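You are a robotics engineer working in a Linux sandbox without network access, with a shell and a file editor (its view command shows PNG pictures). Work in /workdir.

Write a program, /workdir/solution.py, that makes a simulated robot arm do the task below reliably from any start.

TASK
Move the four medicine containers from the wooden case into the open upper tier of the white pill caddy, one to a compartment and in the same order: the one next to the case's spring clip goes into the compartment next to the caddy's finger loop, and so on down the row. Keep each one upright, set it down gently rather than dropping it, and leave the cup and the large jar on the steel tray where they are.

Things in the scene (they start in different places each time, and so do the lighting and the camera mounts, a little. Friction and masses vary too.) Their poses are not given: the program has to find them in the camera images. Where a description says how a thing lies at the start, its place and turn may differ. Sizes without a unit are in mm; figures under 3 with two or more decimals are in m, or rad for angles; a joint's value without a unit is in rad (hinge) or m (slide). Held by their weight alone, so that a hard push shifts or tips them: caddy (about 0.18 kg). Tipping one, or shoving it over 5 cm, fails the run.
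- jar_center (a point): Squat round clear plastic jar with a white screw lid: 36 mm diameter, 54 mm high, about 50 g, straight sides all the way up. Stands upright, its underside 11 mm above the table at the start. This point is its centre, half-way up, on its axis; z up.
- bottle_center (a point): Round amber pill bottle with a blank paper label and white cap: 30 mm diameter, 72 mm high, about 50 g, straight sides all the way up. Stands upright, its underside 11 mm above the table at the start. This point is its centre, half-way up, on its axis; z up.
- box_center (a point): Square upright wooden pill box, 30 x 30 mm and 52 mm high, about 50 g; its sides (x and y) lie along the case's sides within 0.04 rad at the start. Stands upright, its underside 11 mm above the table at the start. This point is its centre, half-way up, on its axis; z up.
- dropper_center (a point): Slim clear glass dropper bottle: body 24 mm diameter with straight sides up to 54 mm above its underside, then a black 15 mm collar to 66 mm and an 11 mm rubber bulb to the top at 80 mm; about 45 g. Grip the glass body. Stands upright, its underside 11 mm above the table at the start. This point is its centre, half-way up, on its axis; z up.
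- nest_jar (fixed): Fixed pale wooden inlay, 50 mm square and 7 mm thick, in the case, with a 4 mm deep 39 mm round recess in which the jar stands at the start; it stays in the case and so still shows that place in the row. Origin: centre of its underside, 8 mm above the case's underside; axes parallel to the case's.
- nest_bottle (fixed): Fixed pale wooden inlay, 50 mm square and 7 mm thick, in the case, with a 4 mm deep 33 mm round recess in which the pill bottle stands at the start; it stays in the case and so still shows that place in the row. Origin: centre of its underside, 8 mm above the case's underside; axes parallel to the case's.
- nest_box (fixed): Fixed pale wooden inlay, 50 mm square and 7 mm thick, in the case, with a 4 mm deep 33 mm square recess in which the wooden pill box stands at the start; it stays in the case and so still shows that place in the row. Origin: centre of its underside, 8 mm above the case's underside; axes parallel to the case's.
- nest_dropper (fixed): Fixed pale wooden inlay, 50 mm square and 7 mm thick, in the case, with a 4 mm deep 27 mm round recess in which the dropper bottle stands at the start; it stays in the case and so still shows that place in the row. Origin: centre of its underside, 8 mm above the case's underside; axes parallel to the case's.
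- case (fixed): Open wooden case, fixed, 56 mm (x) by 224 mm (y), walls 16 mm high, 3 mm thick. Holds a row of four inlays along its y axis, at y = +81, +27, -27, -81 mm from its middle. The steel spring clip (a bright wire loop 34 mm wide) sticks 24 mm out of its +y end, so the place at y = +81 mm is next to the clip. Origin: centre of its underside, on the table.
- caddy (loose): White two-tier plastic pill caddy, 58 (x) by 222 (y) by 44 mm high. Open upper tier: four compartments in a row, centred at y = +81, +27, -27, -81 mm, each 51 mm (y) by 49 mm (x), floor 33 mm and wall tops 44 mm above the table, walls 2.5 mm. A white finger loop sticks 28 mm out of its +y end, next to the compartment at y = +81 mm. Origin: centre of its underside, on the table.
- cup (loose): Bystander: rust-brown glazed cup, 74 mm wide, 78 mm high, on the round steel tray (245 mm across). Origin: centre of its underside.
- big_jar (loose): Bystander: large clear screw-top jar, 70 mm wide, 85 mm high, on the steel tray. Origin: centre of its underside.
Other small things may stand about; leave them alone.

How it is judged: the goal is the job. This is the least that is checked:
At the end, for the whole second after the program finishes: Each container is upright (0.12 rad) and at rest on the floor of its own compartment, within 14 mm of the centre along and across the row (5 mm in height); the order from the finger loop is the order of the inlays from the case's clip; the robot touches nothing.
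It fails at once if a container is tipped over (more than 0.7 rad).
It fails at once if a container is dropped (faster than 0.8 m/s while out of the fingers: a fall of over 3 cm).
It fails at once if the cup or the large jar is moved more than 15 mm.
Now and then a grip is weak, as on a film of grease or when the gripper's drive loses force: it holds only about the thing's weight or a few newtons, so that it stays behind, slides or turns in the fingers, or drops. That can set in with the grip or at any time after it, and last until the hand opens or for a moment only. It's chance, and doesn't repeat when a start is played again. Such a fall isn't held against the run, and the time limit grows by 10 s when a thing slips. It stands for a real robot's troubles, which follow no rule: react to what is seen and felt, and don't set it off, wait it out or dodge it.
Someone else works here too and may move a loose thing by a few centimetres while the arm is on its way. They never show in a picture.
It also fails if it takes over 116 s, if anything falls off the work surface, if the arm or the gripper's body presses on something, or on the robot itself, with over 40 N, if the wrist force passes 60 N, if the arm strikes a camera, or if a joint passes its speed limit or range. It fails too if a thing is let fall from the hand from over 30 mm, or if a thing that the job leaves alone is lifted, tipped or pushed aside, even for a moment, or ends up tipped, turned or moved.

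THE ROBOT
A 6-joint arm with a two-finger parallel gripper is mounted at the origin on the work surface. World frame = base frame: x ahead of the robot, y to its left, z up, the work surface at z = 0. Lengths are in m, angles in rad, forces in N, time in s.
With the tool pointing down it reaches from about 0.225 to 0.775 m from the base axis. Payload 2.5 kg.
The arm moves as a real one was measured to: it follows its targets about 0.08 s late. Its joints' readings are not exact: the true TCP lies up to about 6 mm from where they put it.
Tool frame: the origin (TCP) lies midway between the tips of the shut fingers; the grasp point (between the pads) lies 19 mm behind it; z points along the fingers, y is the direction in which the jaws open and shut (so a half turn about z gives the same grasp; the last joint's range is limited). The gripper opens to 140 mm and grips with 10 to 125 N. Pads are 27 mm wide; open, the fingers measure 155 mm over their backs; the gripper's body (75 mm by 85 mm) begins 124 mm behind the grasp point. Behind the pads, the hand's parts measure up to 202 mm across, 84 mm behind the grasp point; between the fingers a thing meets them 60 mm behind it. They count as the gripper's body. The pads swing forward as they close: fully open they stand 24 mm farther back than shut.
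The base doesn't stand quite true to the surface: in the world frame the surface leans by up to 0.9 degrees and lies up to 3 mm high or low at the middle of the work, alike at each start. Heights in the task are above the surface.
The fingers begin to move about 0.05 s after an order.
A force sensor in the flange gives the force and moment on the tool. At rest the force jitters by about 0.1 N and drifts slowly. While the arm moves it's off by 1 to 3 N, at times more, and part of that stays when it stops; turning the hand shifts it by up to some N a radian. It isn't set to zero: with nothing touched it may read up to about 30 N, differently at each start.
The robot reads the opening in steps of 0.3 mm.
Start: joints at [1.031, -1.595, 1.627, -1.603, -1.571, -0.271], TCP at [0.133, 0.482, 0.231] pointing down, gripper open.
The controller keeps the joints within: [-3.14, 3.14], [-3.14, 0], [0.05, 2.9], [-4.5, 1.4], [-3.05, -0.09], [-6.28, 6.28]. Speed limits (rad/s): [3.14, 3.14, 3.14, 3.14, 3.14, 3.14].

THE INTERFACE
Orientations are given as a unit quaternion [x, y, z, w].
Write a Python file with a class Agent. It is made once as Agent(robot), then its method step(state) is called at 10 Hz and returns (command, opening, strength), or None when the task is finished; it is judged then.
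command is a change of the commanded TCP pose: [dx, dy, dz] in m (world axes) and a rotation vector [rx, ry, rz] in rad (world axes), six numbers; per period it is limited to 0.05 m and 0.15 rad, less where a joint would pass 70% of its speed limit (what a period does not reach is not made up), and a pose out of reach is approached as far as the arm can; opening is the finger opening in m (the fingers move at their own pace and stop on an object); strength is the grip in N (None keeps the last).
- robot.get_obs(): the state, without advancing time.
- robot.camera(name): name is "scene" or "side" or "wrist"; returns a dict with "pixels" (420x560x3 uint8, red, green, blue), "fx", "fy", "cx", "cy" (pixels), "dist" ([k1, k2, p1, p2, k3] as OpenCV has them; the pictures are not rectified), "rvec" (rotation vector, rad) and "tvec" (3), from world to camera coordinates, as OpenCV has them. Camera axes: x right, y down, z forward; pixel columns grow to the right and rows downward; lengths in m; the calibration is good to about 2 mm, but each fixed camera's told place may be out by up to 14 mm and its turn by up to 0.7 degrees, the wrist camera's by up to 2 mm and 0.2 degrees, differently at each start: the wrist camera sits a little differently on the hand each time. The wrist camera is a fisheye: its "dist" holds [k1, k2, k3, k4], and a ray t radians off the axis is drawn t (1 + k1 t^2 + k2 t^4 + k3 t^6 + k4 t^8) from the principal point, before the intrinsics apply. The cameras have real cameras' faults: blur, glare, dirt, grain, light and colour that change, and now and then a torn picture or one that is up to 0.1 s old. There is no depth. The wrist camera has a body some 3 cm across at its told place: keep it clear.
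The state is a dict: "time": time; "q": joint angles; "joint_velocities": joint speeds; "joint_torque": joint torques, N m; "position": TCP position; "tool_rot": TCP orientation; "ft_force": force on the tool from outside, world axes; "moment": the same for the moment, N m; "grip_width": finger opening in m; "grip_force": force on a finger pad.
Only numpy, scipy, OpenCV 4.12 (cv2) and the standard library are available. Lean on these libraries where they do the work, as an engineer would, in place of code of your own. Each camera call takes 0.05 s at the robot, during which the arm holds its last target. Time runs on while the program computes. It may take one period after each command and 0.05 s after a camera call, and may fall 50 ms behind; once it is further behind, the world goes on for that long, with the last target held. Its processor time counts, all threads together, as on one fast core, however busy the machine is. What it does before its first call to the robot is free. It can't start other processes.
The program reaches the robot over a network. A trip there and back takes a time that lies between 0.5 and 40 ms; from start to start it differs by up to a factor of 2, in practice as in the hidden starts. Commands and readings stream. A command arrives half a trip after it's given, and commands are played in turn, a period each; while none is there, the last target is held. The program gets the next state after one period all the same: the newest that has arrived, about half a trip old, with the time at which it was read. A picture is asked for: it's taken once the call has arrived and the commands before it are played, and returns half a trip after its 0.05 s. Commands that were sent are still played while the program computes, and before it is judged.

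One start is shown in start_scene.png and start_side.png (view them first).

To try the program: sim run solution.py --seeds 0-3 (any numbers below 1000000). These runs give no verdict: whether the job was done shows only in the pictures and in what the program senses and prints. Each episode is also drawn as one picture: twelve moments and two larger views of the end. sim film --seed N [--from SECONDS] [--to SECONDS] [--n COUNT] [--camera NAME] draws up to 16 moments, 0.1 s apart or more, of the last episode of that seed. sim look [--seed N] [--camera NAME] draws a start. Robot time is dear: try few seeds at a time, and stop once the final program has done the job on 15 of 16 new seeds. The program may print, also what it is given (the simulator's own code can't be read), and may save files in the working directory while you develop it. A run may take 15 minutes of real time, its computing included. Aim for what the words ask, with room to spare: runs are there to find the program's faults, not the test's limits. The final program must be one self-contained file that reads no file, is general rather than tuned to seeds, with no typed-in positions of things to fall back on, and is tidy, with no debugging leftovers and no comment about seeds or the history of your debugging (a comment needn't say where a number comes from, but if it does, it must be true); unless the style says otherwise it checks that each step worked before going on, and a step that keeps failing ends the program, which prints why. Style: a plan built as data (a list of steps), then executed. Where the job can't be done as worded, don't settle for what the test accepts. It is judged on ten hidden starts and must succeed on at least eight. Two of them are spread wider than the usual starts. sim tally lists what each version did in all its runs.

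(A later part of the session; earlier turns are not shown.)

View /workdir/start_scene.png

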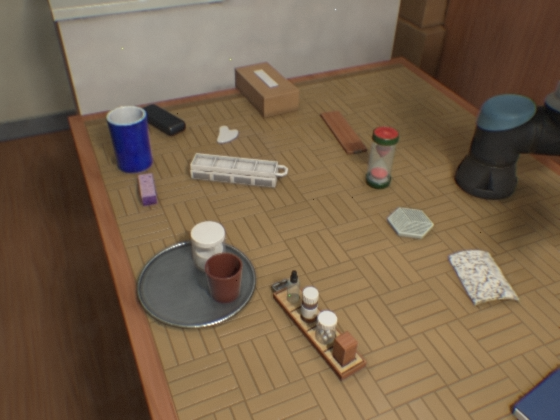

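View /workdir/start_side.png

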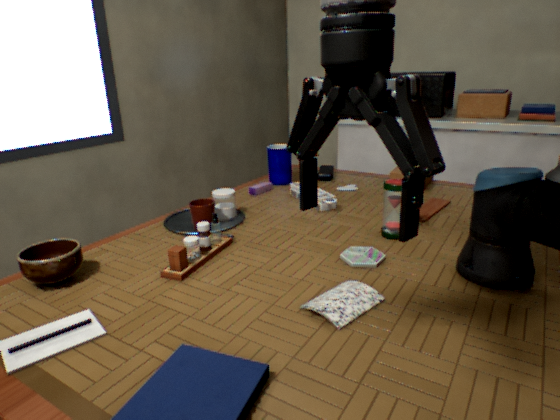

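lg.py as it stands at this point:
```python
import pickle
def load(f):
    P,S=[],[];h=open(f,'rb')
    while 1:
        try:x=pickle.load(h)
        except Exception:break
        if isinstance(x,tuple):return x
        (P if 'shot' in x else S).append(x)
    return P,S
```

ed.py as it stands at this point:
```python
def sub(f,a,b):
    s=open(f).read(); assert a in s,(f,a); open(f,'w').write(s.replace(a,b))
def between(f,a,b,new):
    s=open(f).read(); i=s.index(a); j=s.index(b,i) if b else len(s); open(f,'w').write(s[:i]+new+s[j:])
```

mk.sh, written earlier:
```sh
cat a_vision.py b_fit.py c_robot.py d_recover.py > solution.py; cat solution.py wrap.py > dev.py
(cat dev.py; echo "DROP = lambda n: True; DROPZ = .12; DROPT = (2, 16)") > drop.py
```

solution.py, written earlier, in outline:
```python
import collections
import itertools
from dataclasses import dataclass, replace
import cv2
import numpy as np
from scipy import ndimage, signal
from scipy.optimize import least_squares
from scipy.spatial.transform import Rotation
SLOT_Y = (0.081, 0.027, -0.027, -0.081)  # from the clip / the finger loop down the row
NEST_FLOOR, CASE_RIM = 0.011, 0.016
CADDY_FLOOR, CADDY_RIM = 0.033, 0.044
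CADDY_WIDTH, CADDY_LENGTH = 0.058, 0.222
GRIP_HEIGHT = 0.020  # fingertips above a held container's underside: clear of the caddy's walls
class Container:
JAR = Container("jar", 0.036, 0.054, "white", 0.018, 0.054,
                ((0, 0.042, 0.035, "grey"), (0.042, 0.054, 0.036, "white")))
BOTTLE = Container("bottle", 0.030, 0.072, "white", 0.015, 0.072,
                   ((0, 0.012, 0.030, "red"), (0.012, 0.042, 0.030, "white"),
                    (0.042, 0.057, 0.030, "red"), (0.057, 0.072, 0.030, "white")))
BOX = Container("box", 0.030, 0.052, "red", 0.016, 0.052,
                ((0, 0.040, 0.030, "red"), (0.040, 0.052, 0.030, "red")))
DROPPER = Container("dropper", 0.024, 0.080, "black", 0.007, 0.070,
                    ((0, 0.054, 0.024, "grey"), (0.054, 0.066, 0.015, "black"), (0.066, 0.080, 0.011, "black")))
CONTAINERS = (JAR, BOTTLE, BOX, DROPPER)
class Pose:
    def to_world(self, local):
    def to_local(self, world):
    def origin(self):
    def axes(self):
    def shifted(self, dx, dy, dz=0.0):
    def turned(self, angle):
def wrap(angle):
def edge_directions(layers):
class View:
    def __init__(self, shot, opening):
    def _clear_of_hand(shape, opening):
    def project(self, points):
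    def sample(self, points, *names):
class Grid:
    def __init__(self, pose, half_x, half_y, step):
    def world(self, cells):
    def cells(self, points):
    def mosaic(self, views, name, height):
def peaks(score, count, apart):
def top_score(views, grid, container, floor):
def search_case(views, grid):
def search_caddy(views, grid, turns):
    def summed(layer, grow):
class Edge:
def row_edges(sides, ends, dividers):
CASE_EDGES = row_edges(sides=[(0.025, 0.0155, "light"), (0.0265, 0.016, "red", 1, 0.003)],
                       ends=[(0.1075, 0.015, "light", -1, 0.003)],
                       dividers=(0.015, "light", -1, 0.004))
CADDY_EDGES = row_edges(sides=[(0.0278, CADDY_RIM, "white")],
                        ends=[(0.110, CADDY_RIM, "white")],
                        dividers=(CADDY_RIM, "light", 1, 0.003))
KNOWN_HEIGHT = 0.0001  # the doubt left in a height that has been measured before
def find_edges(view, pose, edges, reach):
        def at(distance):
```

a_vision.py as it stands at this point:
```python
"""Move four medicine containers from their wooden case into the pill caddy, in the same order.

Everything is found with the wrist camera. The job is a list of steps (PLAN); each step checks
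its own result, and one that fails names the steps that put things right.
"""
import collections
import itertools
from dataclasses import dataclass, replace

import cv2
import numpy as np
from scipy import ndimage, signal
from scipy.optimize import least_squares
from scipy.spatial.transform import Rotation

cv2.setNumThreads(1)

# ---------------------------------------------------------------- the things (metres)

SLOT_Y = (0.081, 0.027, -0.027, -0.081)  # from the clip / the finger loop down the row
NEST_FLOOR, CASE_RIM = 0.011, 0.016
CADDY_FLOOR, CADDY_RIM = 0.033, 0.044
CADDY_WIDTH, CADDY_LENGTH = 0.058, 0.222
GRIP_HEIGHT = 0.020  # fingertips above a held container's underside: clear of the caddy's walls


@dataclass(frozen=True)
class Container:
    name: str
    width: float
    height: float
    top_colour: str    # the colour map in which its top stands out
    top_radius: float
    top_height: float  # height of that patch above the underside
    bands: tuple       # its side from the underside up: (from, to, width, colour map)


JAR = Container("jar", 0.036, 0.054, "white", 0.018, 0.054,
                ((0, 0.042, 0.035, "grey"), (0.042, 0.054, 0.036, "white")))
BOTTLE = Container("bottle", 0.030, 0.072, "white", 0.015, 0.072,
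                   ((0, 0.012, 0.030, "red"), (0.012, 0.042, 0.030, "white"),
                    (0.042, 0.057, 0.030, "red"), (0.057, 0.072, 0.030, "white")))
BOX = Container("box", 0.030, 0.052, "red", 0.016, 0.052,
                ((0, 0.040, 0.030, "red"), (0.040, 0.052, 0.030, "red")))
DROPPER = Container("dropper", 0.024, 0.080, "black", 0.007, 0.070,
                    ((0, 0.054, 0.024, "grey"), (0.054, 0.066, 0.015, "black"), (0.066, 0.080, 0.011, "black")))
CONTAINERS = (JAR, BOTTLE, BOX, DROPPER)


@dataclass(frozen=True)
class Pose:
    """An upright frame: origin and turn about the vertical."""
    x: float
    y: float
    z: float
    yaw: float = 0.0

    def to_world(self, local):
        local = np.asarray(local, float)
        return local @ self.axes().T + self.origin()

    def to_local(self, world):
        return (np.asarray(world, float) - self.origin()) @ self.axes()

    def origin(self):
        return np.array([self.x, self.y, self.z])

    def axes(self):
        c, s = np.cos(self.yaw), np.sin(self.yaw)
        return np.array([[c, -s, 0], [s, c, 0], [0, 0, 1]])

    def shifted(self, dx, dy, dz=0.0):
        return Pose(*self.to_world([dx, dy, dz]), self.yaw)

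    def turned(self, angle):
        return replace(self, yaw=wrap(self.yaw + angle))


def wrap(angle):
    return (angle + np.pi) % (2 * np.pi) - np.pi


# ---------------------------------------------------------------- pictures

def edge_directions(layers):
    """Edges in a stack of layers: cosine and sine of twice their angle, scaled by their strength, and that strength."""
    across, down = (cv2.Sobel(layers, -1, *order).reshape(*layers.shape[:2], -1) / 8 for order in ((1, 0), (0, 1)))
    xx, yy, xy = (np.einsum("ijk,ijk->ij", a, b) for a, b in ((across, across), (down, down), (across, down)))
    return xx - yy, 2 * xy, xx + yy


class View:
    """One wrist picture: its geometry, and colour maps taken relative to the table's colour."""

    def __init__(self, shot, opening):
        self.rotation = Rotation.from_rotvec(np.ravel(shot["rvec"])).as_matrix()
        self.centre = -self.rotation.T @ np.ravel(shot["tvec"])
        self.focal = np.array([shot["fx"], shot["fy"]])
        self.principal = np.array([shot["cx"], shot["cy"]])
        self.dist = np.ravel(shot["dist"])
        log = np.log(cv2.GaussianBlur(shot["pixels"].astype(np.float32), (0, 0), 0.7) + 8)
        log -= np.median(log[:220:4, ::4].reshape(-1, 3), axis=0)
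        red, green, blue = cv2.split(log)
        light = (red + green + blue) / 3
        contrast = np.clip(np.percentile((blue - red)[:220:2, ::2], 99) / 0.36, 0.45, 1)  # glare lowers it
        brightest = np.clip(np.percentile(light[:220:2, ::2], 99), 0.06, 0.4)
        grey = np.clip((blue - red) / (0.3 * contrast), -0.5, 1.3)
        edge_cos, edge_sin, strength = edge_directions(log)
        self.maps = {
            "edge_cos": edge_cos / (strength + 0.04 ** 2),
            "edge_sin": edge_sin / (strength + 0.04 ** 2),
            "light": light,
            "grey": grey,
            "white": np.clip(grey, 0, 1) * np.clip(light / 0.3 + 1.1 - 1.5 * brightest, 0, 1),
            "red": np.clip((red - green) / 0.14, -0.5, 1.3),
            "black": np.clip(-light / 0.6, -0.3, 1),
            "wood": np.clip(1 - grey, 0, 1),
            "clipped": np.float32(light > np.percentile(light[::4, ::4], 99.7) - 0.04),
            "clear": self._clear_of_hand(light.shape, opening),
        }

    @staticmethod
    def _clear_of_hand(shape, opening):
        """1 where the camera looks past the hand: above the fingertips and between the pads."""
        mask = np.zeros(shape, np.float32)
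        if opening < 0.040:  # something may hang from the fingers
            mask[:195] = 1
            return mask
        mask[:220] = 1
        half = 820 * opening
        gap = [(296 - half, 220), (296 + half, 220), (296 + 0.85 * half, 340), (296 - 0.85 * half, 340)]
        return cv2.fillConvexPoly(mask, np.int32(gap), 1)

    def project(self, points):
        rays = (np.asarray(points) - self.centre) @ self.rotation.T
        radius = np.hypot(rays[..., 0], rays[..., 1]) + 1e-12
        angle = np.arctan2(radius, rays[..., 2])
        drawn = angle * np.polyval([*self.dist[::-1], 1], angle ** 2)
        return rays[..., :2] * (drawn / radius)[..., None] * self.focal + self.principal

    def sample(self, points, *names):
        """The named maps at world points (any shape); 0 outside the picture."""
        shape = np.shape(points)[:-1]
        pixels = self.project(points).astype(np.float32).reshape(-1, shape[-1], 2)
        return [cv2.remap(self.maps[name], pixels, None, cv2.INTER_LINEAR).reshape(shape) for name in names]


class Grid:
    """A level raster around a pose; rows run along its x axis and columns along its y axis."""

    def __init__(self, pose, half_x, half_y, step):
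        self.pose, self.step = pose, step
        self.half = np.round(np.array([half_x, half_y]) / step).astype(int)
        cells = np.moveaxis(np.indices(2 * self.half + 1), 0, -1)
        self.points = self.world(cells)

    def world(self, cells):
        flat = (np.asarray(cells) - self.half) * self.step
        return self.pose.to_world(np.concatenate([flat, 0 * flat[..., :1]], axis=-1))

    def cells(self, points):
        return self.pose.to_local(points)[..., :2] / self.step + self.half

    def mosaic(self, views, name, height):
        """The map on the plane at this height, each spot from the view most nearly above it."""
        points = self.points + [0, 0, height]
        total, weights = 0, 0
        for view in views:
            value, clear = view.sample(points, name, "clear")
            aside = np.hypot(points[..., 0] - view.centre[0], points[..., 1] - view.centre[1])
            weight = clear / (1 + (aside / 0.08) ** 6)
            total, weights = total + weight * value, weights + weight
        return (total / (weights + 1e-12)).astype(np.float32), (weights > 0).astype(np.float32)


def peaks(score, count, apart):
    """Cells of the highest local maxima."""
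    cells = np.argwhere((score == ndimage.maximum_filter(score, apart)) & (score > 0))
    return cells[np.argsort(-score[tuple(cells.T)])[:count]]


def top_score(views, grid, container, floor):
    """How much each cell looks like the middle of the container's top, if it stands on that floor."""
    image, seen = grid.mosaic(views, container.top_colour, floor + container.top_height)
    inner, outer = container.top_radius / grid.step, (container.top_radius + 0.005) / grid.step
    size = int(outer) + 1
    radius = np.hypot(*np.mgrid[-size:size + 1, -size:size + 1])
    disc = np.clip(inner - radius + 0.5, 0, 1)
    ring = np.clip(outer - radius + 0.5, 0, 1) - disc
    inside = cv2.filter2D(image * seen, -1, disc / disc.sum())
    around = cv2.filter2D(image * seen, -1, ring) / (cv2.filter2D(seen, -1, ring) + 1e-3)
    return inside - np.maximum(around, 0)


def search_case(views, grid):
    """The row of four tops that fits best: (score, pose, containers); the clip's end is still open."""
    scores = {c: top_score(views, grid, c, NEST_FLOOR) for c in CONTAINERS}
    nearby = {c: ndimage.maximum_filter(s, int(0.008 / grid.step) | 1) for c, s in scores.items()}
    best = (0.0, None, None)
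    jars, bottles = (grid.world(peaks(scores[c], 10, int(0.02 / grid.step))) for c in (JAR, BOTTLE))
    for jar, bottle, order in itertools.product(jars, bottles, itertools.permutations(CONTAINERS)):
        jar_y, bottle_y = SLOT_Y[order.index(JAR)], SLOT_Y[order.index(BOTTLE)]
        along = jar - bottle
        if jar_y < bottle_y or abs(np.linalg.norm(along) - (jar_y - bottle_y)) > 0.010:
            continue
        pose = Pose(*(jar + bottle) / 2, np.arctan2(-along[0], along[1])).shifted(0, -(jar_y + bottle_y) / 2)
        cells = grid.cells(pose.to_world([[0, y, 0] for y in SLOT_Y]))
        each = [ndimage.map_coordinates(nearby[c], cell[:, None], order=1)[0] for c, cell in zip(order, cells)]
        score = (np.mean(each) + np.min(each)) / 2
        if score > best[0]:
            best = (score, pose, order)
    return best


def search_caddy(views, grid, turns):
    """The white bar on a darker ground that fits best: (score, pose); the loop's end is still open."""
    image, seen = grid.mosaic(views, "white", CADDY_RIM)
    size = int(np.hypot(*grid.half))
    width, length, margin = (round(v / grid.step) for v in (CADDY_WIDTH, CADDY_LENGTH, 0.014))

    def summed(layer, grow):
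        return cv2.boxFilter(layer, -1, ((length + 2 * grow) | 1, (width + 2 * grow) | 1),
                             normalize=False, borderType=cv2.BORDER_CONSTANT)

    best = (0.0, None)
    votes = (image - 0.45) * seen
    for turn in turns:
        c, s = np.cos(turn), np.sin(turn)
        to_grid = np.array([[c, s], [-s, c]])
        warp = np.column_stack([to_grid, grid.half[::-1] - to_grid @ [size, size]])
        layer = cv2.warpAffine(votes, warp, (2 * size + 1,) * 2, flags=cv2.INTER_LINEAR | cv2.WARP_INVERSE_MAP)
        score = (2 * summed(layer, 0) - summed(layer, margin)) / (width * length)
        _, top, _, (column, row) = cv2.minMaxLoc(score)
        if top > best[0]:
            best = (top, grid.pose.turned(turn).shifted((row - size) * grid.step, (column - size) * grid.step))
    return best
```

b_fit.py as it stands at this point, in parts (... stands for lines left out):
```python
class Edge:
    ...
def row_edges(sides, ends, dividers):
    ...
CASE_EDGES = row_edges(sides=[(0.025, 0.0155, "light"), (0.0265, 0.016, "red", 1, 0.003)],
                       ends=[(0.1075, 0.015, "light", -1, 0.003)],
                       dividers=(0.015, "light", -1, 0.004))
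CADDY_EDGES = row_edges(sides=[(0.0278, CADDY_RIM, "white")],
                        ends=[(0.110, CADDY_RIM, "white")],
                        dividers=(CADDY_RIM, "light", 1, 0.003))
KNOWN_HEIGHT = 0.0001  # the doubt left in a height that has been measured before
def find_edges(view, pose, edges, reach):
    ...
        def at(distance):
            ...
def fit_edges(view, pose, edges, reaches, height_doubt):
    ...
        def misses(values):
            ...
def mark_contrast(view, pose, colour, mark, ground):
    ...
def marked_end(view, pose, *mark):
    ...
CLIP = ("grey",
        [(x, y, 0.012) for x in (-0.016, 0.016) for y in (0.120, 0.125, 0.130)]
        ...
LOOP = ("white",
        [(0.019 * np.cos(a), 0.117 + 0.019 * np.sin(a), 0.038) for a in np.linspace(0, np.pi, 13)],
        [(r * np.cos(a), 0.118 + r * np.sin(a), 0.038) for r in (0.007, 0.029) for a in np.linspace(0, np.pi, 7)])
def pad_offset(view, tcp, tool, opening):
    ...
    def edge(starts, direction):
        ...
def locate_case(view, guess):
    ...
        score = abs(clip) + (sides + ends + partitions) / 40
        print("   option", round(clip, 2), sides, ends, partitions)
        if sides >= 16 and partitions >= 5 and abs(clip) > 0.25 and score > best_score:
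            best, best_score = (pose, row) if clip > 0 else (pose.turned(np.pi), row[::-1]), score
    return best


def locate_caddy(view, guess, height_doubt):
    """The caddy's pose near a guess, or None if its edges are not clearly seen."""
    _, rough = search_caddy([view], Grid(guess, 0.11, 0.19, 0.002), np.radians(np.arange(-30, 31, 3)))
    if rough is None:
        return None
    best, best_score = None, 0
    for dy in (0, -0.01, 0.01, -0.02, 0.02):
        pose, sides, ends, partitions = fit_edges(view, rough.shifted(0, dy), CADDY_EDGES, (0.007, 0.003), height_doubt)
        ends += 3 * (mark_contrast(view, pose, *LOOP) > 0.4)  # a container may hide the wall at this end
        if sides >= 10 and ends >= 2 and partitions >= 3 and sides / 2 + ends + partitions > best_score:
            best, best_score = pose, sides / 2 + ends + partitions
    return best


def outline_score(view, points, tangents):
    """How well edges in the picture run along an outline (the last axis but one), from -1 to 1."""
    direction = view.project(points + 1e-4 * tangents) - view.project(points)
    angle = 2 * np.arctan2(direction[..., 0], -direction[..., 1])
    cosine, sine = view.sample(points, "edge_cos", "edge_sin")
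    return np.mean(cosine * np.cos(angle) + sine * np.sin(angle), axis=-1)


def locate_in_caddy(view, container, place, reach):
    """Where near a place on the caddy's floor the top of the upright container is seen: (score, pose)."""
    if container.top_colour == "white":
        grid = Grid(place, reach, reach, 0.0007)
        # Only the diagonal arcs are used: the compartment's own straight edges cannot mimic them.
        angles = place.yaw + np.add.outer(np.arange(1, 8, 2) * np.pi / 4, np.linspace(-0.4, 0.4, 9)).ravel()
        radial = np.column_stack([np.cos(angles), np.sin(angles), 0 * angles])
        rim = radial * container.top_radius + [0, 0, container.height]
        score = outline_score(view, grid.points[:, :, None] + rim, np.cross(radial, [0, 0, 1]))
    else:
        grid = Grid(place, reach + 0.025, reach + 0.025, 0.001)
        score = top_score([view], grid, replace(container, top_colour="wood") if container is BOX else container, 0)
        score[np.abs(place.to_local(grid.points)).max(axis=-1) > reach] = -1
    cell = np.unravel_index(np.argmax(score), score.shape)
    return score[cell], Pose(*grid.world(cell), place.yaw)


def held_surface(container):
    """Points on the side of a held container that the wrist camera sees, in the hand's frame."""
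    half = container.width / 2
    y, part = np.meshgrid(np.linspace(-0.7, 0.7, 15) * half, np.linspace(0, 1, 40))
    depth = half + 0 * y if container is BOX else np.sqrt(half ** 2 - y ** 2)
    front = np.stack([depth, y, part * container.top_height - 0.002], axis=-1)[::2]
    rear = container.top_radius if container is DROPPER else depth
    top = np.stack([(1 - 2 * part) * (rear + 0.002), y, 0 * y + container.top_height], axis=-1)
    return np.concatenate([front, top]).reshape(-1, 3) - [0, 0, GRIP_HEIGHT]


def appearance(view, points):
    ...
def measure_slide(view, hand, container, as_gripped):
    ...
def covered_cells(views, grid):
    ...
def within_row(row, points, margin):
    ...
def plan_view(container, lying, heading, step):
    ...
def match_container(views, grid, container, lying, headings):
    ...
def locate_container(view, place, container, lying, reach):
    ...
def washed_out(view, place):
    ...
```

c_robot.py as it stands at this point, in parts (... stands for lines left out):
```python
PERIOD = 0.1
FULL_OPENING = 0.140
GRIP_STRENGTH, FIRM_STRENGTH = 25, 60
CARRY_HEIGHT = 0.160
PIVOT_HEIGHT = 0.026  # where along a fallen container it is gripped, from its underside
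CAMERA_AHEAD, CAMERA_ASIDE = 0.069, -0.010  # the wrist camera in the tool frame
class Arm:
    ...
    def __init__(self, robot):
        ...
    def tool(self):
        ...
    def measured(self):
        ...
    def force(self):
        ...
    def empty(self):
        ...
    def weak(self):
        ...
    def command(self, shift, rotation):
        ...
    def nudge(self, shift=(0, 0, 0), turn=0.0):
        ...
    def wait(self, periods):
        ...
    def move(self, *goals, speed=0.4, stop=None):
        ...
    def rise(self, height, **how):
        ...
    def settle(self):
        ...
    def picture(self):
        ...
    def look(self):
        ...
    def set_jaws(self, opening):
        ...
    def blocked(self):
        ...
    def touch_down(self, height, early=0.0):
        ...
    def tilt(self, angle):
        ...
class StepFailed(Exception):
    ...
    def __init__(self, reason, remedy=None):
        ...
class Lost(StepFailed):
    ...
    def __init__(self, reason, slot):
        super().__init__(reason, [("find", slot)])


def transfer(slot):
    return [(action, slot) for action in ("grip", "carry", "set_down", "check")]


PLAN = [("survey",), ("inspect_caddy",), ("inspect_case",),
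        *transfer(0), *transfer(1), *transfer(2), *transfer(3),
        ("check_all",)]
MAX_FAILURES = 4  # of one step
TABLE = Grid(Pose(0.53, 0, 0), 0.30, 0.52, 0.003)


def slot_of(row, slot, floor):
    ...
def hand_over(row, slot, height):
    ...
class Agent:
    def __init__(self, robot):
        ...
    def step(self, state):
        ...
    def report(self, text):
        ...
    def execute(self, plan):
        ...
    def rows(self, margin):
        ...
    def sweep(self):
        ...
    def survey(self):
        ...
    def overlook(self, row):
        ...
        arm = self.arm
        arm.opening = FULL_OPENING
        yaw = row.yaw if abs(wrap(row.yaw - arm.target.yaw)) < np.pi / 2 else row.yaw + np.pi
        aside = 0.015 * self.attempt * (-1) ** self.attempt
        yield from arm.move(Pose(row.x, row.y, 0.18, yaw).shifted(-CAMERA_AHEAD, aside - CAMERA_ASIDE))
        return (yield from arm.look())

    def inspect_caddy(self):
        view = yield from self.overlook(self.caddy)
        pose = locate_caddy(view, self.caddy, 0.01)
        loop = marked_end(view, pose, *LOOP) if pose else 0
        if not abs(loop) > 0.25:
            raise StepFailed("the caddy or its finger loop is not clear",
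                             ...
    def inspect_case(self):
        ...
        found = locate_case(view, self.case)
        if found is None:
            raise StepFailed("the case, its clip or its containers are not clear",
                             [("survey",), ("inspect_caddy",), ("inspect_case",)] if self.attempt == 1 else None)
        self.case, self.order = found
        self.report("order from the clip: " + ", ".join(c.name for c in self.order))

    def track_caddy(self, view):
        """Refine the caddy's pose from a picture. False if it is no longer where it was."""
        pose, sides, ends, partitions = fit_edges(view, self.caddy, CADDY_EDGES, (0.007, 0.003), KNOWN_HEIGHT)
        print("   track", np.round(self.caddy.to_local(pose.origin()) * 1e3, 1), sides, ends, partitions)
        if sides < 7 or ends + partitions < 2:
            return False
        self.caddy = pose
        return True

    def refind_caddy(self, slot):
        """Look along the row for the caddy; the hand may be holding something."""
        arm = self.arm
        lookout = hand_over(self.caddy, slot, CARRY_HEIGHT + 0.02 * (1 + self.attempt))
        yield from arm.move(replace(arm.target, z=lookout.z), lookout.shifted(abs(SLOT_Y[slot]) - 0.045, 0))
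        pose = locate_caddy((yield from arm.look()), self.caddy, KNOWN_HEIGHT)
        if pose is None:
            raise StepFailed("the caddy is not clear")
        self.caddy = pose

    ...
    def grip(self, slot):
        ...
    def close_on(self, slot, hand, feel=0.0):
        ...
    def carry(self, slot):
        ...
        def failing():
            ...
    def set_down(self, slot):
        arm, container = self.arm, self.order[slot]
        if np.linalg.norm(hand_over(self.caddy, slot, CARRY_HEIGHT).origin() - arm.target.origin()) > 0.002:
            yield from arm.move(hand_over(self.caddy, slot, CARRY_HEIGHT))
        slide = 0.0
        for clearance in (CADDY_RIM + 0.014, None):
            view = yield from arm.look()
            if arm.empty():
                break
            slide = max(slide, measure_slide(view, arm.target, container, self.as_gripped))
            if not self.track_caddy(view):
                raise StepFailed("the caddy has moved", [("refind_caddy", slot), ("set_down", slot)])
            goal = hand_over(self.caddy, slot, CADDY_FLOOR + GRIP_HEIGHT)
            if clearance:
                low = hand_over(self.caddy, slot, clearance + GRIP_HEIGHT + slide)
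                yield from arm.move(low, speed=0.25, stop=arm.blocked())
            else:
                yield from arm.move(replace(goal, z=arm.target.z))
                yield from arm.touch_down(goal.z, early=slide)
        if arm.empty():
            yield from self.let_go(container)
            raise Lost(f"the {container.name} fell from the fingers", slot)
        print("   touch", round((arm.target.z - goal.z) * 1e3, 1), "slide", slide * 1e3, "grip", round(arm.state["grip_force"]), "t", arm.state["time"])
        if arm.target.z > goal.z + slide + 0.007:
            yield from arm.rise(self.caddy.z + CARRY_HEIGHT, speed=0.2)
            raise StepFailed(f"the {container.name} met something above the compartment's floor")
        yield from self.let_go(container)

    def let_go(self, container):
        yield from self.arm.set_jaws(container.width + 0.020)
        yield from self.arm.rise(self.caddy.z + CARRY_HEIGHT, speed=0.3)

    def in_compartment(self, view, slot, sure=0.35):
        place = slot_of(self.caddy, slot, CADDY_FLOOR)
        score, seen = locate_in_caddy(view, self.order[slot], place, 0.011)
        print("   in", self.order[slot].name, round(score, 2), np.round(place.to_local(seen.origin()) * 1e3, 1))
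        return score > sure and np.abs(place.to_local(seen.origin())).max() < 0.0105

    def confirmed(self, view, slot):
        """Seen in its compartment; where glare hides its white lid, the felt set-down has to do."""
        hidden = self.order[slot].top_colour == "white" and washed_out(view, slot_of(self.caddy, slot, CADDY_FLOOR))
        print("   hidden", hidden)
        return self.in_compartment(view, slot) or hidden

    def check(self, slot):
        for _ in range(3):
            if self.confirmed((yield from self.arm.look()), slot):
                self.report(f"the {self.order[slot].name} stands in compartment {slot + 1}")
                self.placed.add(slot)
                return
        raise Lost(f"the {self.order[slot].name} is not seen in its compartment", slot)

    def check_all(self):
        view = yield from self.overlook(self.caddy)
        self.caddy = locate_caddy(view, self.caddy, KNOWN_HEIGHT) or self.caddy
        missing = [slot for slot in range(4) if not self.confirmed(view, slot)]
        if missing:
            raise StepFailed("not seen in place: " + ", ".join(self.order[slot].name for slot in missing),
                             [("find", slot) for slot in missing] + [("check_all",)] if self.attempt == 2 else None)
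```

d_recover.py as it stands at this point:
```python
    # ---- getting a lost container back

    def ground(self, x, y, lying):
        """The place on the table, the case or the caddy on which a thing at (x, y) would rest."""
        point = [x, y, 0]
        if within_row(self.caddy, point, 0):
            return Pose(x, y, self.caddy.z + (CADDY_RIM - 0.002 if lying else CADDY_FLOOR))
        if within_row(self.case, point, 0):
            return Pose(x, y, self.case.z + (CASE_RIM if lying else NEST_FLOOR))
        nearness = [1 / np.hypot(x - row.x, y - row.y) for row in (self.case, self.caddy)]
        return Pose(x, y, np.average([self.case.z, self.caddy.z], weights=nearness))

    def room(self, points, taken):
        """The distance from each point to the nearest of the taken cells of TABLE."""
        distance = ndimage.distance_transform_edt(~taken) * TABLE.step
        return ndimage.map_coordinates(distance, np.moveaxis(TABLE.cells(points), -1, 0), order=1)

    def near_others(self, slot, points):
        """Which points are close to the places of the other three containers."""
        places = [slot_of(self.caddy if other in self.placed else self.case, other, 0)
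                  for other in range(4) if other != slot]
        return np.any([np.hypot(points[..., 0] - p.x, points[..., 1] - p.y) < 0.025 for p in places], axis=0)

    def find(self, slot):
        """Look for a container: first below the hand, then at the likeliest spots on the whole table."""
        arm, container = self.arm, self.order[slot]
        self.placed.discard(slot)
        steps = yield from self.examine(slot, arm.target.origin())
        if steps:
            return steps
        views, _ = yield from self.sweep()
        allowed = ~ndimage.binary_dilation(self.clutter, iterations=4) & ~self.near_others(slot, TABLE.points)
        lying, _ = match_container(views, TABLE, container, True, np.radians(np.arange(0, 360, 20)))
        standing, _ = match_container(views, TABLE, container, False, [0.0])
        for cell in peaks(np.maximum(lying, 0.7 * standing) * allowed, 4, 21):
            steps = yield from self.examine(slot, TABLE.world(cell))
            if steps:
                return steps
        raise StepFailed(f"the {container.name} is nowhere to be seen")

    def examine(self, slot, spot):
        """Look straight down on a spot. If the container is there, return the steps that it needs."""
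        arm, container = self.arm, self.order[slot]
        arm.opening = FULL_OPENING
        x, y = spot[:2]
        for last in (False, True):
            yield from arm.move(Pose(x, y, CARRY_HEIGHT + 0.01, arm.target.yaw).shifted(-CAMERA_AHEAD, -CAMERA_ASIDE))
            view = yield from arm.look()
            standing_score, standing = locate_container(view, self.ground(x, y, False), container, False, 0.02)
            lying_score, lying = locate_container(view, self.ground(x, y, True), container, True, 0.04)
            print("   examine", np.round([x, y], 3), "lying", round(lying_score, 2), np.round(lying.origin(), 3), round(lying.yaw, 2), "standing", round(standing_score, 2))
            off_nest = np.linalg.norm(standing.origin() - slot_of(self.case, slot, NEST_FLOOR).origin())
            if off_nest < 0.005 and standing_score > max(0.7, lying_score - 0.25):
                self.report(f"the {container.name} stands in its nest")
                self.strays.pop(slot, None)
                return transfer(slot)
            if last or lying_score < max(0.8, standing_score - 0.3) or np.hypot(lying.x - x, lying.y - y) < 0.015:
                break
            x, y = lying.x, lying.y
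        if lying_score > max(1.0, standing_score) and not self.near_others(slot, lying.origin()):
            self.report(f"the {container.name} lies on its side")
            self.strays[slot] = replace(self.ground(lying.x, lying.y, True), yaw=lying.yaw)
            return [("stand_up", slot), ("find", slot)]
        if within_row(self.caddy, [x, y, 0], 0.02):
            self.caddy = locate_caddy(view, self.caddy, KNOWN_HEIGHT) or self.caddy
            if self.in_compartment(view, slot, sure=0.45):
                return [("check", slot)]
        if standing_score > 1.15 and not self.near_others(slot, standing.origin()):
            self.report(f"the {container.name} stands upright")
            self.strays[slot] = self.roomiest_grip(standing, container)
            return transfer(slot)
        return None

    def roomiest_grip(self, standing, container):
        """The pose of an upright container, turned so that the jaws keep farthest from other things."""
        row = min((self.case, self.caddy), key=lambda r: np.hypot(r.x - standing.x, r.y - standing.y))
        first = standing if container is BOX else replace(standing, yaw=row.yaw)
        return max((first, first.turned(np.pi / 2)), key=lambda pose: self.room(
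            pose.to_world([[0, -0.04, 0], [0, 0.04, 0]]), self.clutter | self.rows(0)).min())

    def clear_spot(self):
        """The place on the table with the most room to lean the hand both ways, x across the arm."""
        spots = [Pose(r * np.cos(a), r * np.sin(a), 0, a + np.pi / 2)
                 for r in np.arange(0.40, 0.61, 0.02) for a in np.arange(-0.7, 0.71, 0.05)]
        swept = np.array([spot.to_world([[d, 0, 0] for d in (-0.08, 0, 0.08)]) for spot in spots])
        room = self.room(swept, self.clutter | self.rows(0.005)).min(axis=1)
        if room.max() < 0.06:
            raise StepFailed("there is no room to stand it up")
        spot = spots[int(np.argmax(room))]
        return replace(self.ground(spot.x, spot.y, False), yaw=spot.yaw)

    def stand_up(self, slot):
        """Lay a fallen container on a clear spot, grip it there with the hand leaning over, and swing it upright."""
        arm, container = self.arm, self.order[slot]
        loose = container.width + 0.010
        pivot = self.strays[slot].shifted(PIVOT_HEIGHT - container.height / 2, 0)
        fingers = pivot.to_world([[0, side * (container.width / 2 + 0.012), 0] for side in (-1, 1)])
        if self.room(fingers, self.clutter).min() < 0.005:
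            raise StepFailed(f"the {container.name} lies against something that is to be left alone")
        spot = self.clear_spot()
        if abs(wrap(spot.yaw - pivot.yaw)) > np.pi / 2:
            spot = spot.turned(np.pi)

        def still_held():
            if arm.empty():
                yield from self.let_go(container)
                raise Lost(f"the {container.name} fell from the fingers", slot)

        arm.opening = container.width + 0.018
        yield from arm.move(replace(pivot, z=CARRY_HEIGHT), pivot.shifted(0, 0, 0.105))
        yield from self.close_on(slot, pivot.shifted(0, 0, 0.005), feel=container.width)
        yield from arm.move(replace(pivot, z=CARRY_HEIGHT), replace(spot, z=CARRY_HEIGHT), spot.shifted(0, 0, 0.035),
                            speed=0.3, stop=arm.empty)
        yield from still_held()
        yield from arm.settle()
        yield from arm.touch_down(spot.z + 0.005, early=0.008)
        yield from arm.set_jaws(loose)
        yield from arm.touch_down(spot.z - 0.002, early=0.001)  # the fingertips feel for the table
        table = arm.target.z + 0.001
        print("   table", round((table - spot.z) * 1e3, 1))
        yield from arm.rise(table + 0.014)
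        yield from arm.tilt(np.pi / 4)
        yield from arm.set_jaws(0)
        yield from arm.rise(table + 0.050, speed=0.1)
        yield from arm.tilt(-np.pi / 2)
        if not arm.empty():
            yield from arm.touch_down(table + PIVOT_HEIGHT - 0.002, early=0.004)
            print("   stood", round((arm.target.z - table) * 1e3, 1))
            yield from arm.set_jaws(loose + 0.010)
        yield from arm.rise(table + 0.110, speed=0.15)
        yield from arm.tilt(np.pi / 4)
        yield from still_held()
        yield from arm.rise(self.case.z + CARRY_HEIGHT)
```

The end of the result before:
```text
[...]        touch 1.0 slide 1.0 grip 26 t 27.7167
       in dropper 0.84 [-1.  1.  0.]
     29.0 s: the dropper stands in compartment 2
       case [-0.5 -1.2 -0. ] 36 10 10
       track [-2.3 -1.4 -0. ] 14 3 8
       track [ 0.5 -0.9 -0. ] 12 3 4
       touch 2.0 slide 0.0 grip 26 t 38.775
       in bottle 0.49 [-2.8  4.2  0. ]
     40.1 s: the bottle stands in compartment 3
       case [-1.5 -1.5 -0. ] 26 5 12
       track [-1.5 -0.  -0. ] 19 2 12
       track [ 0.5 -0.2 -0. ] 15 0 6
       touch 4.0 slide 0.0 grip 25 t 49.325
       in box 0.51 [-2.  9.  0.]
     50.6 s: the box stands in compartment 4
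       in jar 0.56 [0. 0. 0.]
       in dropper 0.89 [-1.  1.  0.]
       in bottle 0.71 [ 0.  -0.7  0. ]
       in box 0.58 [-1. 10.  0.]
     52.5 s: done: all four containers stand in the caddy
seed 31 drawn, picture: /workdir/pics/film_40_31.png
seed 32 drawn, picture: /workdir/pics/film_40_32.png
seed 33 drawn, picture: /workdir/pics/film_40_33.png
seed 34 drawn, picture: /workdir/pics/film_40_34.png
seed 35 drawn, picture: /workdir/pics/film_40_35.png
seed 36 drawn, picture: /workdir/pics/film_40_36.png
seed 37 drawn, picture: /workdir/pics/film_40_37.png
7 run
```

```bash
cd /workdir; cat > t13.py <<'E'
from lg import load
from solution import *
import glob,solution
np.set_printoptions(precision=1,suppress=True)
def mk(p):
    v=View(p['shot'],p['state']['grip_width']);T=Rotation.from_quat(p['state']['tool_rot']).as_matrix();v.centre-=T@p['err'];return v
def sq(view,place,reach=.012):
    grid=Grid(place,reach,reach,.001);t=np.linspace(-.011,.011,9);o=0*t
    pts=np.concatenate([np.column_stack([a,b,o+.052]) for s in(-.015,.015) for a,b in((o+s,t),(t,o+s))])@place.axes().T
    tan=np.concatenate([np.tile(d,(9,1)) for s in(0,1) for d in((0,1,0),(1,0,0))])@place.axes().T
    s=outline_score(view,grid.points[:,:,None]+pts,tan)
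    wood=view.sample(grid.points[:,:,None]+pts*[.7,.7,1],'wood')[0].mean(-1)
    s=s*wood
    c=np.unravel_index(np.argmax(s),s.shape);return round(s[c],2),round(wood[c],2),place.to_local(grid.world(c))[:2]*1e3
for f in sorted(glob.glob('log/218*')):
    P=load(f)[0];k=P[-1]['order'].index('box')
    for i,p in enumerate(P):
        if 'check' in p['stack'] or 'check_all' in p['stack']:
            cad=Pose(**p['caddy']);v=mk(p)
            if 'check_all' in p['stack'] or abs(cad.to_local(p['state']['position'])[1]-SLOT_Y[k])<.01:
                print(f[4:16],i,'all' if 'check_all' in p['stack'] else '',sq(v,slot_of(cad,k,CADDY_FLOOR)),'other',sq(v,slot_of(cad,(k+1)%4,CADDY_FLOOR))[0])
P=load('log/218214_4065.pkl')[0];I=[p for p in P if 'check_all' in p['stack']];im=[]
g=Pose(**I[0]['caddy'])
for p in I:
    v=mk(p);s,r=search_caddy([v], Grid(g, 0.11, 0.19, 0.002), np.radians(np.arange(-30, 31, 3)));print(s,g.to_local(r.origin())*1e3,r.yaw-g.yaw)
    for dy in (0,-.01,.01,-.02,.02):
        q,*n=fit_edges(v,r.shifted(0,dy),CADDY_EDGES,(.007,.003),KNOWN_HEIGHT);print('  ',g.to_local(q.origin())*1e3,round(q.yaw-g.yaw,2),n,mark_contrast(v,q,*LOOP))
    print('  track',fit_edges(v,g,CADDY_EDGES,(.007,.003),KNOWN_HEIGHT)[1:])
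    im.append(np.vstack([p['shot']['pixels'][:,:,::-1],cv2.cvtColor(np.uint8(v.maps['white']*255),cv2.COLOR_GRAY2BGR)]))
cv2.imwrite('m.png',np.hstack(im))
E
python3 t13.py
```

View /workdir/m.png

```text
218214_4065. 9  (np.float64(0.68), np.float32(1.0), array([-2., -0.])) other 0.1
218214_4065. 10  (np.float64(0.66), np.float32(0.97), array([ -2., -11.])) other 0.16
218214_4065. 11  (np.float64(0.66), np.float32(1.0), array([-2., -1.])) other 0.13
218214_4065. 33 all (np.float64(0.75), np.float32(1.0), array([ -0., -11.])) other 0.3
218214_4065. 34 all (np.float64(0.7), np.float32(0.99), array([ -1., -12.])) other 0.26
218214_4065. 35 all (np.float64(0.28), np.float32(0.87), array([8., 4.])) other 0.25
218489_7542. 24  (np.float64(0.84), np.float32(1.0), array([ 1., -0.])) other 0.1
218489_7542. 25 all (np.float64(0.87), np.float32(1.0), array([ 3., -1.])) other 0.1
218489_7543. 14  (np.float64(0.75), np.float32(0.89), array([-1.,  2.])) other -0.0
218489_7543. 25 all (np.float64(0.9), np.float32(1.0), array([1., 2.])) other 0.0
218489_7545. 9  (np.float64(0.86), np.float32(1.0), array([1., 1.])) other 0.0
218489_7545. 31 all (np.float64(0.72), np.float32(1.0), array([  3., -11.])) other 0.01
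218489_7545. 32 all (np.float64(0.75), np.float32(1.0), array([ 1., -8.])) other 0.01
218489_7546. 19  (np.float64(0.86), np.float32(1.0), array([-1.,  1.])) other 0.07
218489_7546. 25 all (np.float64(0.86), np.float32(1.0), array([0., 3.])) other 0.08
218632_12860 9  (np.float64(0.85), np.float32(1.0), array([-1.,  1.])) other 0.02
218632_12860 25 all (np.float64(0.75), np.float32(1.0), array([ 1., -4.])) other 0.03
218632_12860 26 all (np.float64(0.78), np.float32(1.0), array([-1.,  1.])) other 0.01
218637_13023 14  (np.float64(0.82), np.float32(1.0), array([-1.,  1.])) other 0.03
218637_13023 25 all (np.float64(0.82), np.float32(1.0), array([1., 0.])) other 0.0
218640_13125 24  (np.float64(0.54), np.float32(0.94), array([-1., -1.])) other 0.05
218640_13125 25 all (np.float64(0.71), np.float32(1.0), array([-0.,  4.])) other 0.01
0.14396452903747559 [  2. -26.   0.] 0.0
   [  2.1 -26.3  -0. ] 0.01 [20, 1, 2] 0.0645989
   [  2.1 -36.1  -0. ] 0.01 [19, 1, 0] 0.03146427
   [  2.  -13.1  -0. ] 0.01 [21, 0, 1] 0.11615619
   [  2.2 -45.7  -0. ] 0.01 [19, 3, 5] 0.042454798
   [ 1.9 -0.1 -0. ] 0.01 [22, 7, 10] 0.5107499
  track (22, 7, 10)
0.19865044951438904 [  2. -30.   0.] 0.0
   [  2.5 -29.   -0. ] 0.01 [22, 0, 2] 0.036241792
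   [  2.6 -45.5   0. ] 0.01 [21, 3, 5] 0.09102707
   [  2.5 -24.5  -0. ] 0.01 [23, 1, 0] 0.039266825
   [  2.7 -53.8  -0. ] 0.01 [19, 6, 7] 0.18913704
   [  2.4 -11.3  -0. ] 0.01 [24, 1, 2] 0.1616776
  track (24, 5, 11)
0.12186890095472336 [-140.   36.    0.] 0.0
   [-140.   36.    0.] 0.0 [0, 0, 0] 0.0
   [-140.   26.    0.] 0.0 [0, 0, 0] 0.0
   [-140.   46.    0.] 0.0 [0, 0, 0] 0.0
   [-140.   16.    0.] 0.0 [0, 0, 0] 0.0
   [-140.   56.    0.] 0.0 [0, 0, 0] 0.0
  track (16, 6, 2)
```

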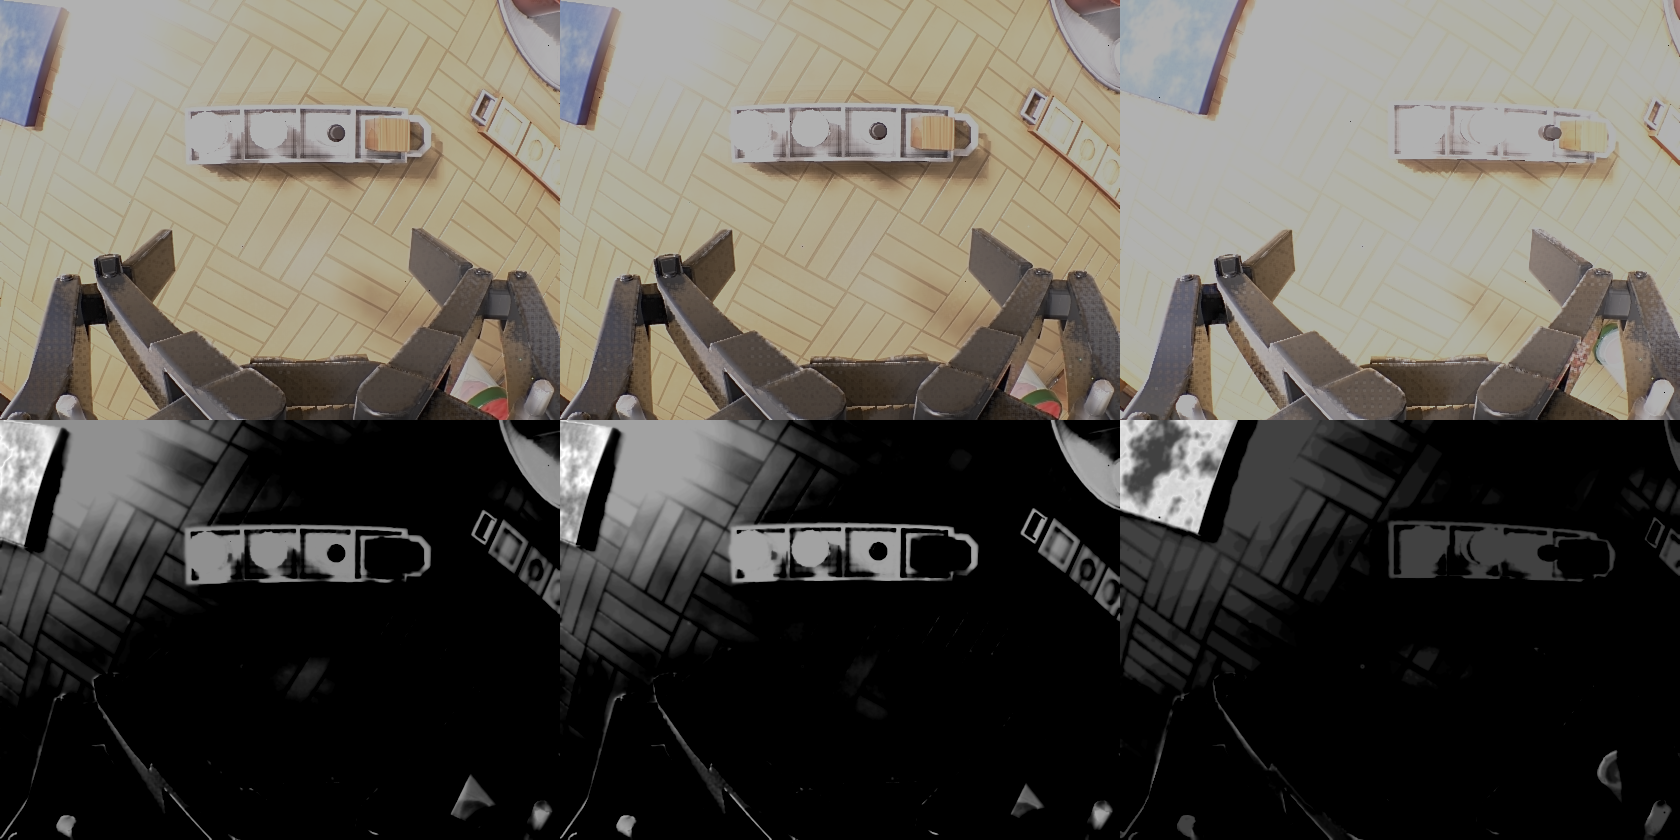

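```bash
cd /workdir; python3 - <<'E'
from ed import *
sub('a_vision.py','''        contrast = np.clip(np.percentile((blue - red)[:220:2, ::2], 99) / 0.36, 0.45, 1)  # glare lowers it
''','''        whiteness = np.where(red > -0.03, blue - red, 0)[:220:2, ::2]
        contrast = np.clip(np.percentile(whiteness, 99) / 0.36, 0.4, 1)  # overexposure lowers it
''')
between('b_fit.py','def locate_caddy','def outline_score','''def locate_caddy(view, guess, height_doubt):
    """The caddy's pose within some 10 cm of a guess, or None if its edges are not clearly seen."""
    _, rough = search_caddy([view], Grid(guess, 0.11, 0.19, 0.002), np.radians(np.arange(-30, 31, 3)))
    if rough is None:
        return None
    best, best_score = None, 0
    for dy in np.arange(-0.048, 0.05, 0.012):
        pose, sides, ends, partitions = fit_edges(view, rough.shifted(0, dy), CADDY_EDGES, (0.007, 0.003), height_doubt)
        ends += 3 * (mark_contrast(view, pose, *LOOP) > 0.4)  # a container may hide the wall at this end
        if sides >= 10 and ends >= 2 and partitions >= 3 and sides / 2 + ends + partitions > best_score:
            best, best_score = pose, sides / 2 + ends + partitions
    return best


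def track_caddy(view, known):
    """The caddy's pose, refined; None if it is not within a few millimetres of where it was."""
    pose, sides, *across = fit_edges(view, known, CADDY_EDGES, (0.007, 0.003), KNOWN_HEIGHT)
    if sides < 6 or sum(across) < 3:
        return None
    for dy in (-0.036, -0.024, -0.012, 0.012, 0.024, 0.036):  # the sides alone would not show a shift along the row
        rival, _, *rival_across = fit_edges(view, pose.shifted(0, dy), CADDY_EDGES, (0.007,), KNOWN_HEIGHT)
        if sum(rival_across) >= sum(across) + 3 and 0.004 < abs(pose.to_local(rival.origin())[1]) < 0.046:
            return None
    return pose


''')
between('b_fit.py','def locate_in_caddy','def held_surface','''def standing_in_caddy(view, container, place):
    """How clearly the top of the upright container is seen within 11 mm of a place on the caddy's floor."""
    grid = Grid(place, 0.011, 0.011, 0.0007)
    half, up = container.width / 2, np.array([0, 0, 1])
    if container is DROPPER:
        wider = Grid(place, 0.031, 0.031, 0.001)
        return top_score([view], wider, container, 0)[20:-20, 20:-20].max()
    if container is BOX:
        outward = np.repeat([place.turned(k * np.pi / 2).axes()[:, 0] for k in range(4)], 9, axis=0)
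        rim = half * outward + np.tile(np.linspace(-0.011, 0.011, 9), 4)[:, None] * np.cross(outward, up)
    else:  # only the lid's diagonal arcs, which the compartment's straight edges cannot mimic
        angles = place.yaw + np.add.outer(np.arange(1, 8, 2) * np.pi / 4, np.linspace(-0.4, 0.4, 9)).ravel()
        outward = np.column_stack([np.cos(angles), np.sin(angles), 0 * angles])
        rim = half * outward
    tops = grid.points[:, :, None] + container.height * up
    score = outline_score(view, tops + rim, np.cross(outward, up))
    if container is BOX:
        score *= view.sample(tops + 0.7 * rim, "wood")[0].mean(axis=-1)
    return score.max()


''')
between('c_robot.py','    def track_caddy','    def refind','')
sub('c_robot.py','''            if not self.track_caddy(view):
                raise StepFailed("the caddy has moved", [("refind_caddy", slot), ("set_down", slot)])
''','''            caddy = track_caddy(view, self.caddy)
            if caddy is None:
                raise StepFailed("the caddy has moved", [("refind_caddy", slot), ("set_down", slot)])
            self.caddy = caddy
''')
between('c_robot.py','    def in_compartment',None,'''    def confirmed(self, view, slot):
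        """Seen in its compartment; where glare hides its white lid, the felt set-down has to do."""
        container, place = self.order[slot], slot_of(self.caddy, slot, CADDY_FLOOR)
        return (standing_in_caddy(view, container, place) > 0.35
                or (container.top_colour == "white" and washed_out(view, place)))

    def check(self, slot):
        for _ in range(3):
            if self.confirmed((yield from self.arm.look()), slot):
                self.report(f"the {self.order[slot].name} stands in compartment {slot + 1}")
                self.placed.add(slot)
                return
        raise Lost(f"the {self.order[slot].name} is not seen in its compartment", slot)

    def check_all(self):
        view = yield from self.overlook(self.caddy)
        self.follow_caddy(view)
        missing = [self.order[slot].name for slot in range(4) if not self.confirmed(view, slot)]
        if missing:
            raise StepFailed("not seen in place: " + ", ".join(missing))

''')
sub('c_robot.py','    def refind_caddy','''    def follow_caddy(self, view):
        self.caddy = track_caddy(view, self.caddy) or locate_caddy(view, self.caddy, KNOWN_HEIGHT) or self.caddy

    def refind_caddy''')
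sub('d_recover.py','''            self.caddy = locate_caddy(view, self.caddy, KNOWN_HEIGHT) or self.caddy
            if self.in_compartment(view, slot, sure=0.45):''','''            self.follow_caddy(view)
            if standing_in_caddy(view, container, slot_of(self.caddy, slot, CADDY_FLOOR)) > 0.45:''')
E
sh mk.sh; cat > t14.py <<'E'
from lg import load
from solution import *
import glob,time,sys
from multiprocessing import Pool
def mk(p):
    v=View(p['shot'],p['state']['grip_width']);T=Rotation.from_quat(p['state']['tool_rot']).as_matrix();v.centre-=T@p['err'];return v
C={c.name:c for c in CONTAINERS}
def job(f):
    P=load(f)[0];rng=np.random.default_rng(0);n=collections.Counter();sc=[]
    for i,p in enumerate(P[:34]):
        if 'set_down' in p['stack']:
            v=mk(p);cad=Pose(**p['caddy']);hi=p['state']['position'][2]>.14
            t=time.time();q=track_caddy(v,cad);n['t']=time.time()-t;n['true',hi,q is not None]+=1
            if q is None: continue
            for k in range(6):
                a=rng.uniform(0,2*np.pi) if k>2 else rng.choice([0,np.pi])+rng.normal()*.1;d=rng.uniform(.015,.04)
                r=track_caddy(v,q.shifted(d*np.sin(a),d*np.cos(a)).turned(rng.normal()*.05*(k>2)))
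                n['moved',hi,'caught' if r is None else 'ok' if np.linalg.norm(r.origin()-q.origin())<.003 else 'WRONG']+=1
            slot=np.argmin(abs(np.array(SLOT_Y)-q.to_local(p['state']['position'])[1]))
            if hi and slot in(1,2):
                r=locate_caddy(v,q.shifted(.02,-.025),KNOWN_HEIGHT);n['locate',r and bool(np.linalg.norm(r.origin()-q.origin())<.003)]+=1
        if 'check_all' in p['stack'] or 'inspect_caddy' in p['stack']:
            v=mk(p);cad=Pose(**p['caddy']);r=locate_caddy(v,cad,KNOWN_HEIGHT)
            if 'check_all' in p['stack']:
                n['final',r and bool(np.linalg.norm(r.origin()-cad.origin())<.006)]+=1
                sc.append([(c,round(float(standing_in_caddy(v,C[c],slot_of(r or cad,k,CADDY_FLOOR))),2)) for k,c in enumerate(p['order'])])
            else: n['inspect',r and bool(abs(marked_end(v,r,*LOOP))>.6)]+=1
    return f,dict(n),sc
for r in Pool(4).map(job,sorted(glob.glob('log/218*'))): print(r)
E
python3 t14.py
```

```text
('log/218214_4065.pkl', {('inspect', True): 1, 't': 0.15740537643432617, ('true', np.True_, True): 4, ('moved', np.True_, 'caught'): 24, ('true', np.False_, True): 4, ('moved', np.False_, 'caught'): 24, ('locate', None): 1, ('locate', True): 1, ('final', True): 1}, [[('box', 0.75), ('dropper', 0.87), ('bottle', 0.5), ('jar', 0.31)]])
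('log/218489_7542.pkl', {('inspect', False): 1, 't': 0.09162592887878418, ('true', np.True_, True): 4, ('moved', np.True_, 'caught'): 23, ('moved', np.True_, 'WRONG'): 1, ('true', np.False_, True): 4, ('moved', np.False_, 'caught'): 22, ('locate', True): 2, ('moved', np.False_, 'WRONG'): 2, ('final', True): 1}, [[('bottle', 0.68), ('dropper', 0.94), ('jar', 0.5), ('box', 0.87)]])
('log/218489_7543.pkl', {('inspect', True): 1, 't': 0.05984377861022949, ('true', np.True_, True): 4, ('moved', np.True_, 'caught'): 24, ('true', np.False_, True): 4, ('moved', np.False_, 'caught'): 23, ('locate', True): 2, ('moved', np.False_, 'WRONG'): 1, ('final', True): 1}, [[('dropper', 0.86), ('box', 0.91), ('bottle', 0.72), ('jar', 0.75)]])
('log/218489_7545.pkl', {('inspect', True): 1, 't': 0.11818218231201172, ('true', np.True_, True): 4, ('moved', np.True_, 'caught'): 24, ('true', np.False_, True): 4, ('moved', np.False_, 'caught'): 24, ('locate', True): 2, ('final', True): 2}, [[('box', 0.72), ('dropper', 0.91), ('jar', 0.46), ('bottle', 0.66)], [('box', 0.74), ('dropper', 0.94), ('jar', 0.41), ('bottle', 0.69)]])
('log/218489_7546.pkl', {('inspect', True): 1, 't': 0.06577420234680176, ('true', np.True_, True): 4, ('moved', np.True_, 'caught'): 22, ('moved', np.True_, 'WRONG'): 2, ('true', np.False_, True): 4, ('moved', np.False_, 'caught'): 23, ('locate', True): 2, ('moved', np.False_, 'WRONG'): 1, ('final', True): 1}, [[('bottle', 0.57), ('jar', 0.55), ('box', 0.88), ('dropper', 0.88)]])
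('log/218632_12860.pkl', {('inspect', True): 1, 't': 0.12542438507080078, ('true', np.True_, True): 4, ('moved', np.True_, 'caught'): 24, ('true', np.False_, True): 4, ('moved', np.False_, 'caught'): 22, ('moved', np.False_, 'WRONG'): 2, ('locate', True): 2, ('final', True): 2}, [[('box', 0.76), ('jar', 0.68), ('bottle', 0.58), ('dropper', 0.84)], [('box', 0.77), ('jar', 0.67), ('bottle', 0.67), ('dropper', 0.89)]])
('log/218637_13023.pkl', {('inspect', True): 1, 't': 0.11620807647705078, ('true', np.True_, True): 4, ('moved', np.True_, 'caught'): 24, ('true', np.False_, True): 4, ('moved', np.False_, 'caught'): 24, ('locate', True): 2, ('final', True): 1}, [[('jar', 0.67), ('box', 0.82), ('bottle', 0.56), ('dropper', 0.91)]])
('log/218640_13125.pkl', {('inspect', True): 1, 't': 0.1270768642425537, ('true', np.True_, True): 4, ('moved', np.True_, 'caught'): 24, ('true', np.False_, True): 4, ('moved', np.False_, 'caught'): 24, ('locate', True): 2, ('final', True): 1}, [[('jar', 0.56), ('dropper', 0.89), ('bottle', 0.71), ('box', 0.71)]])
```

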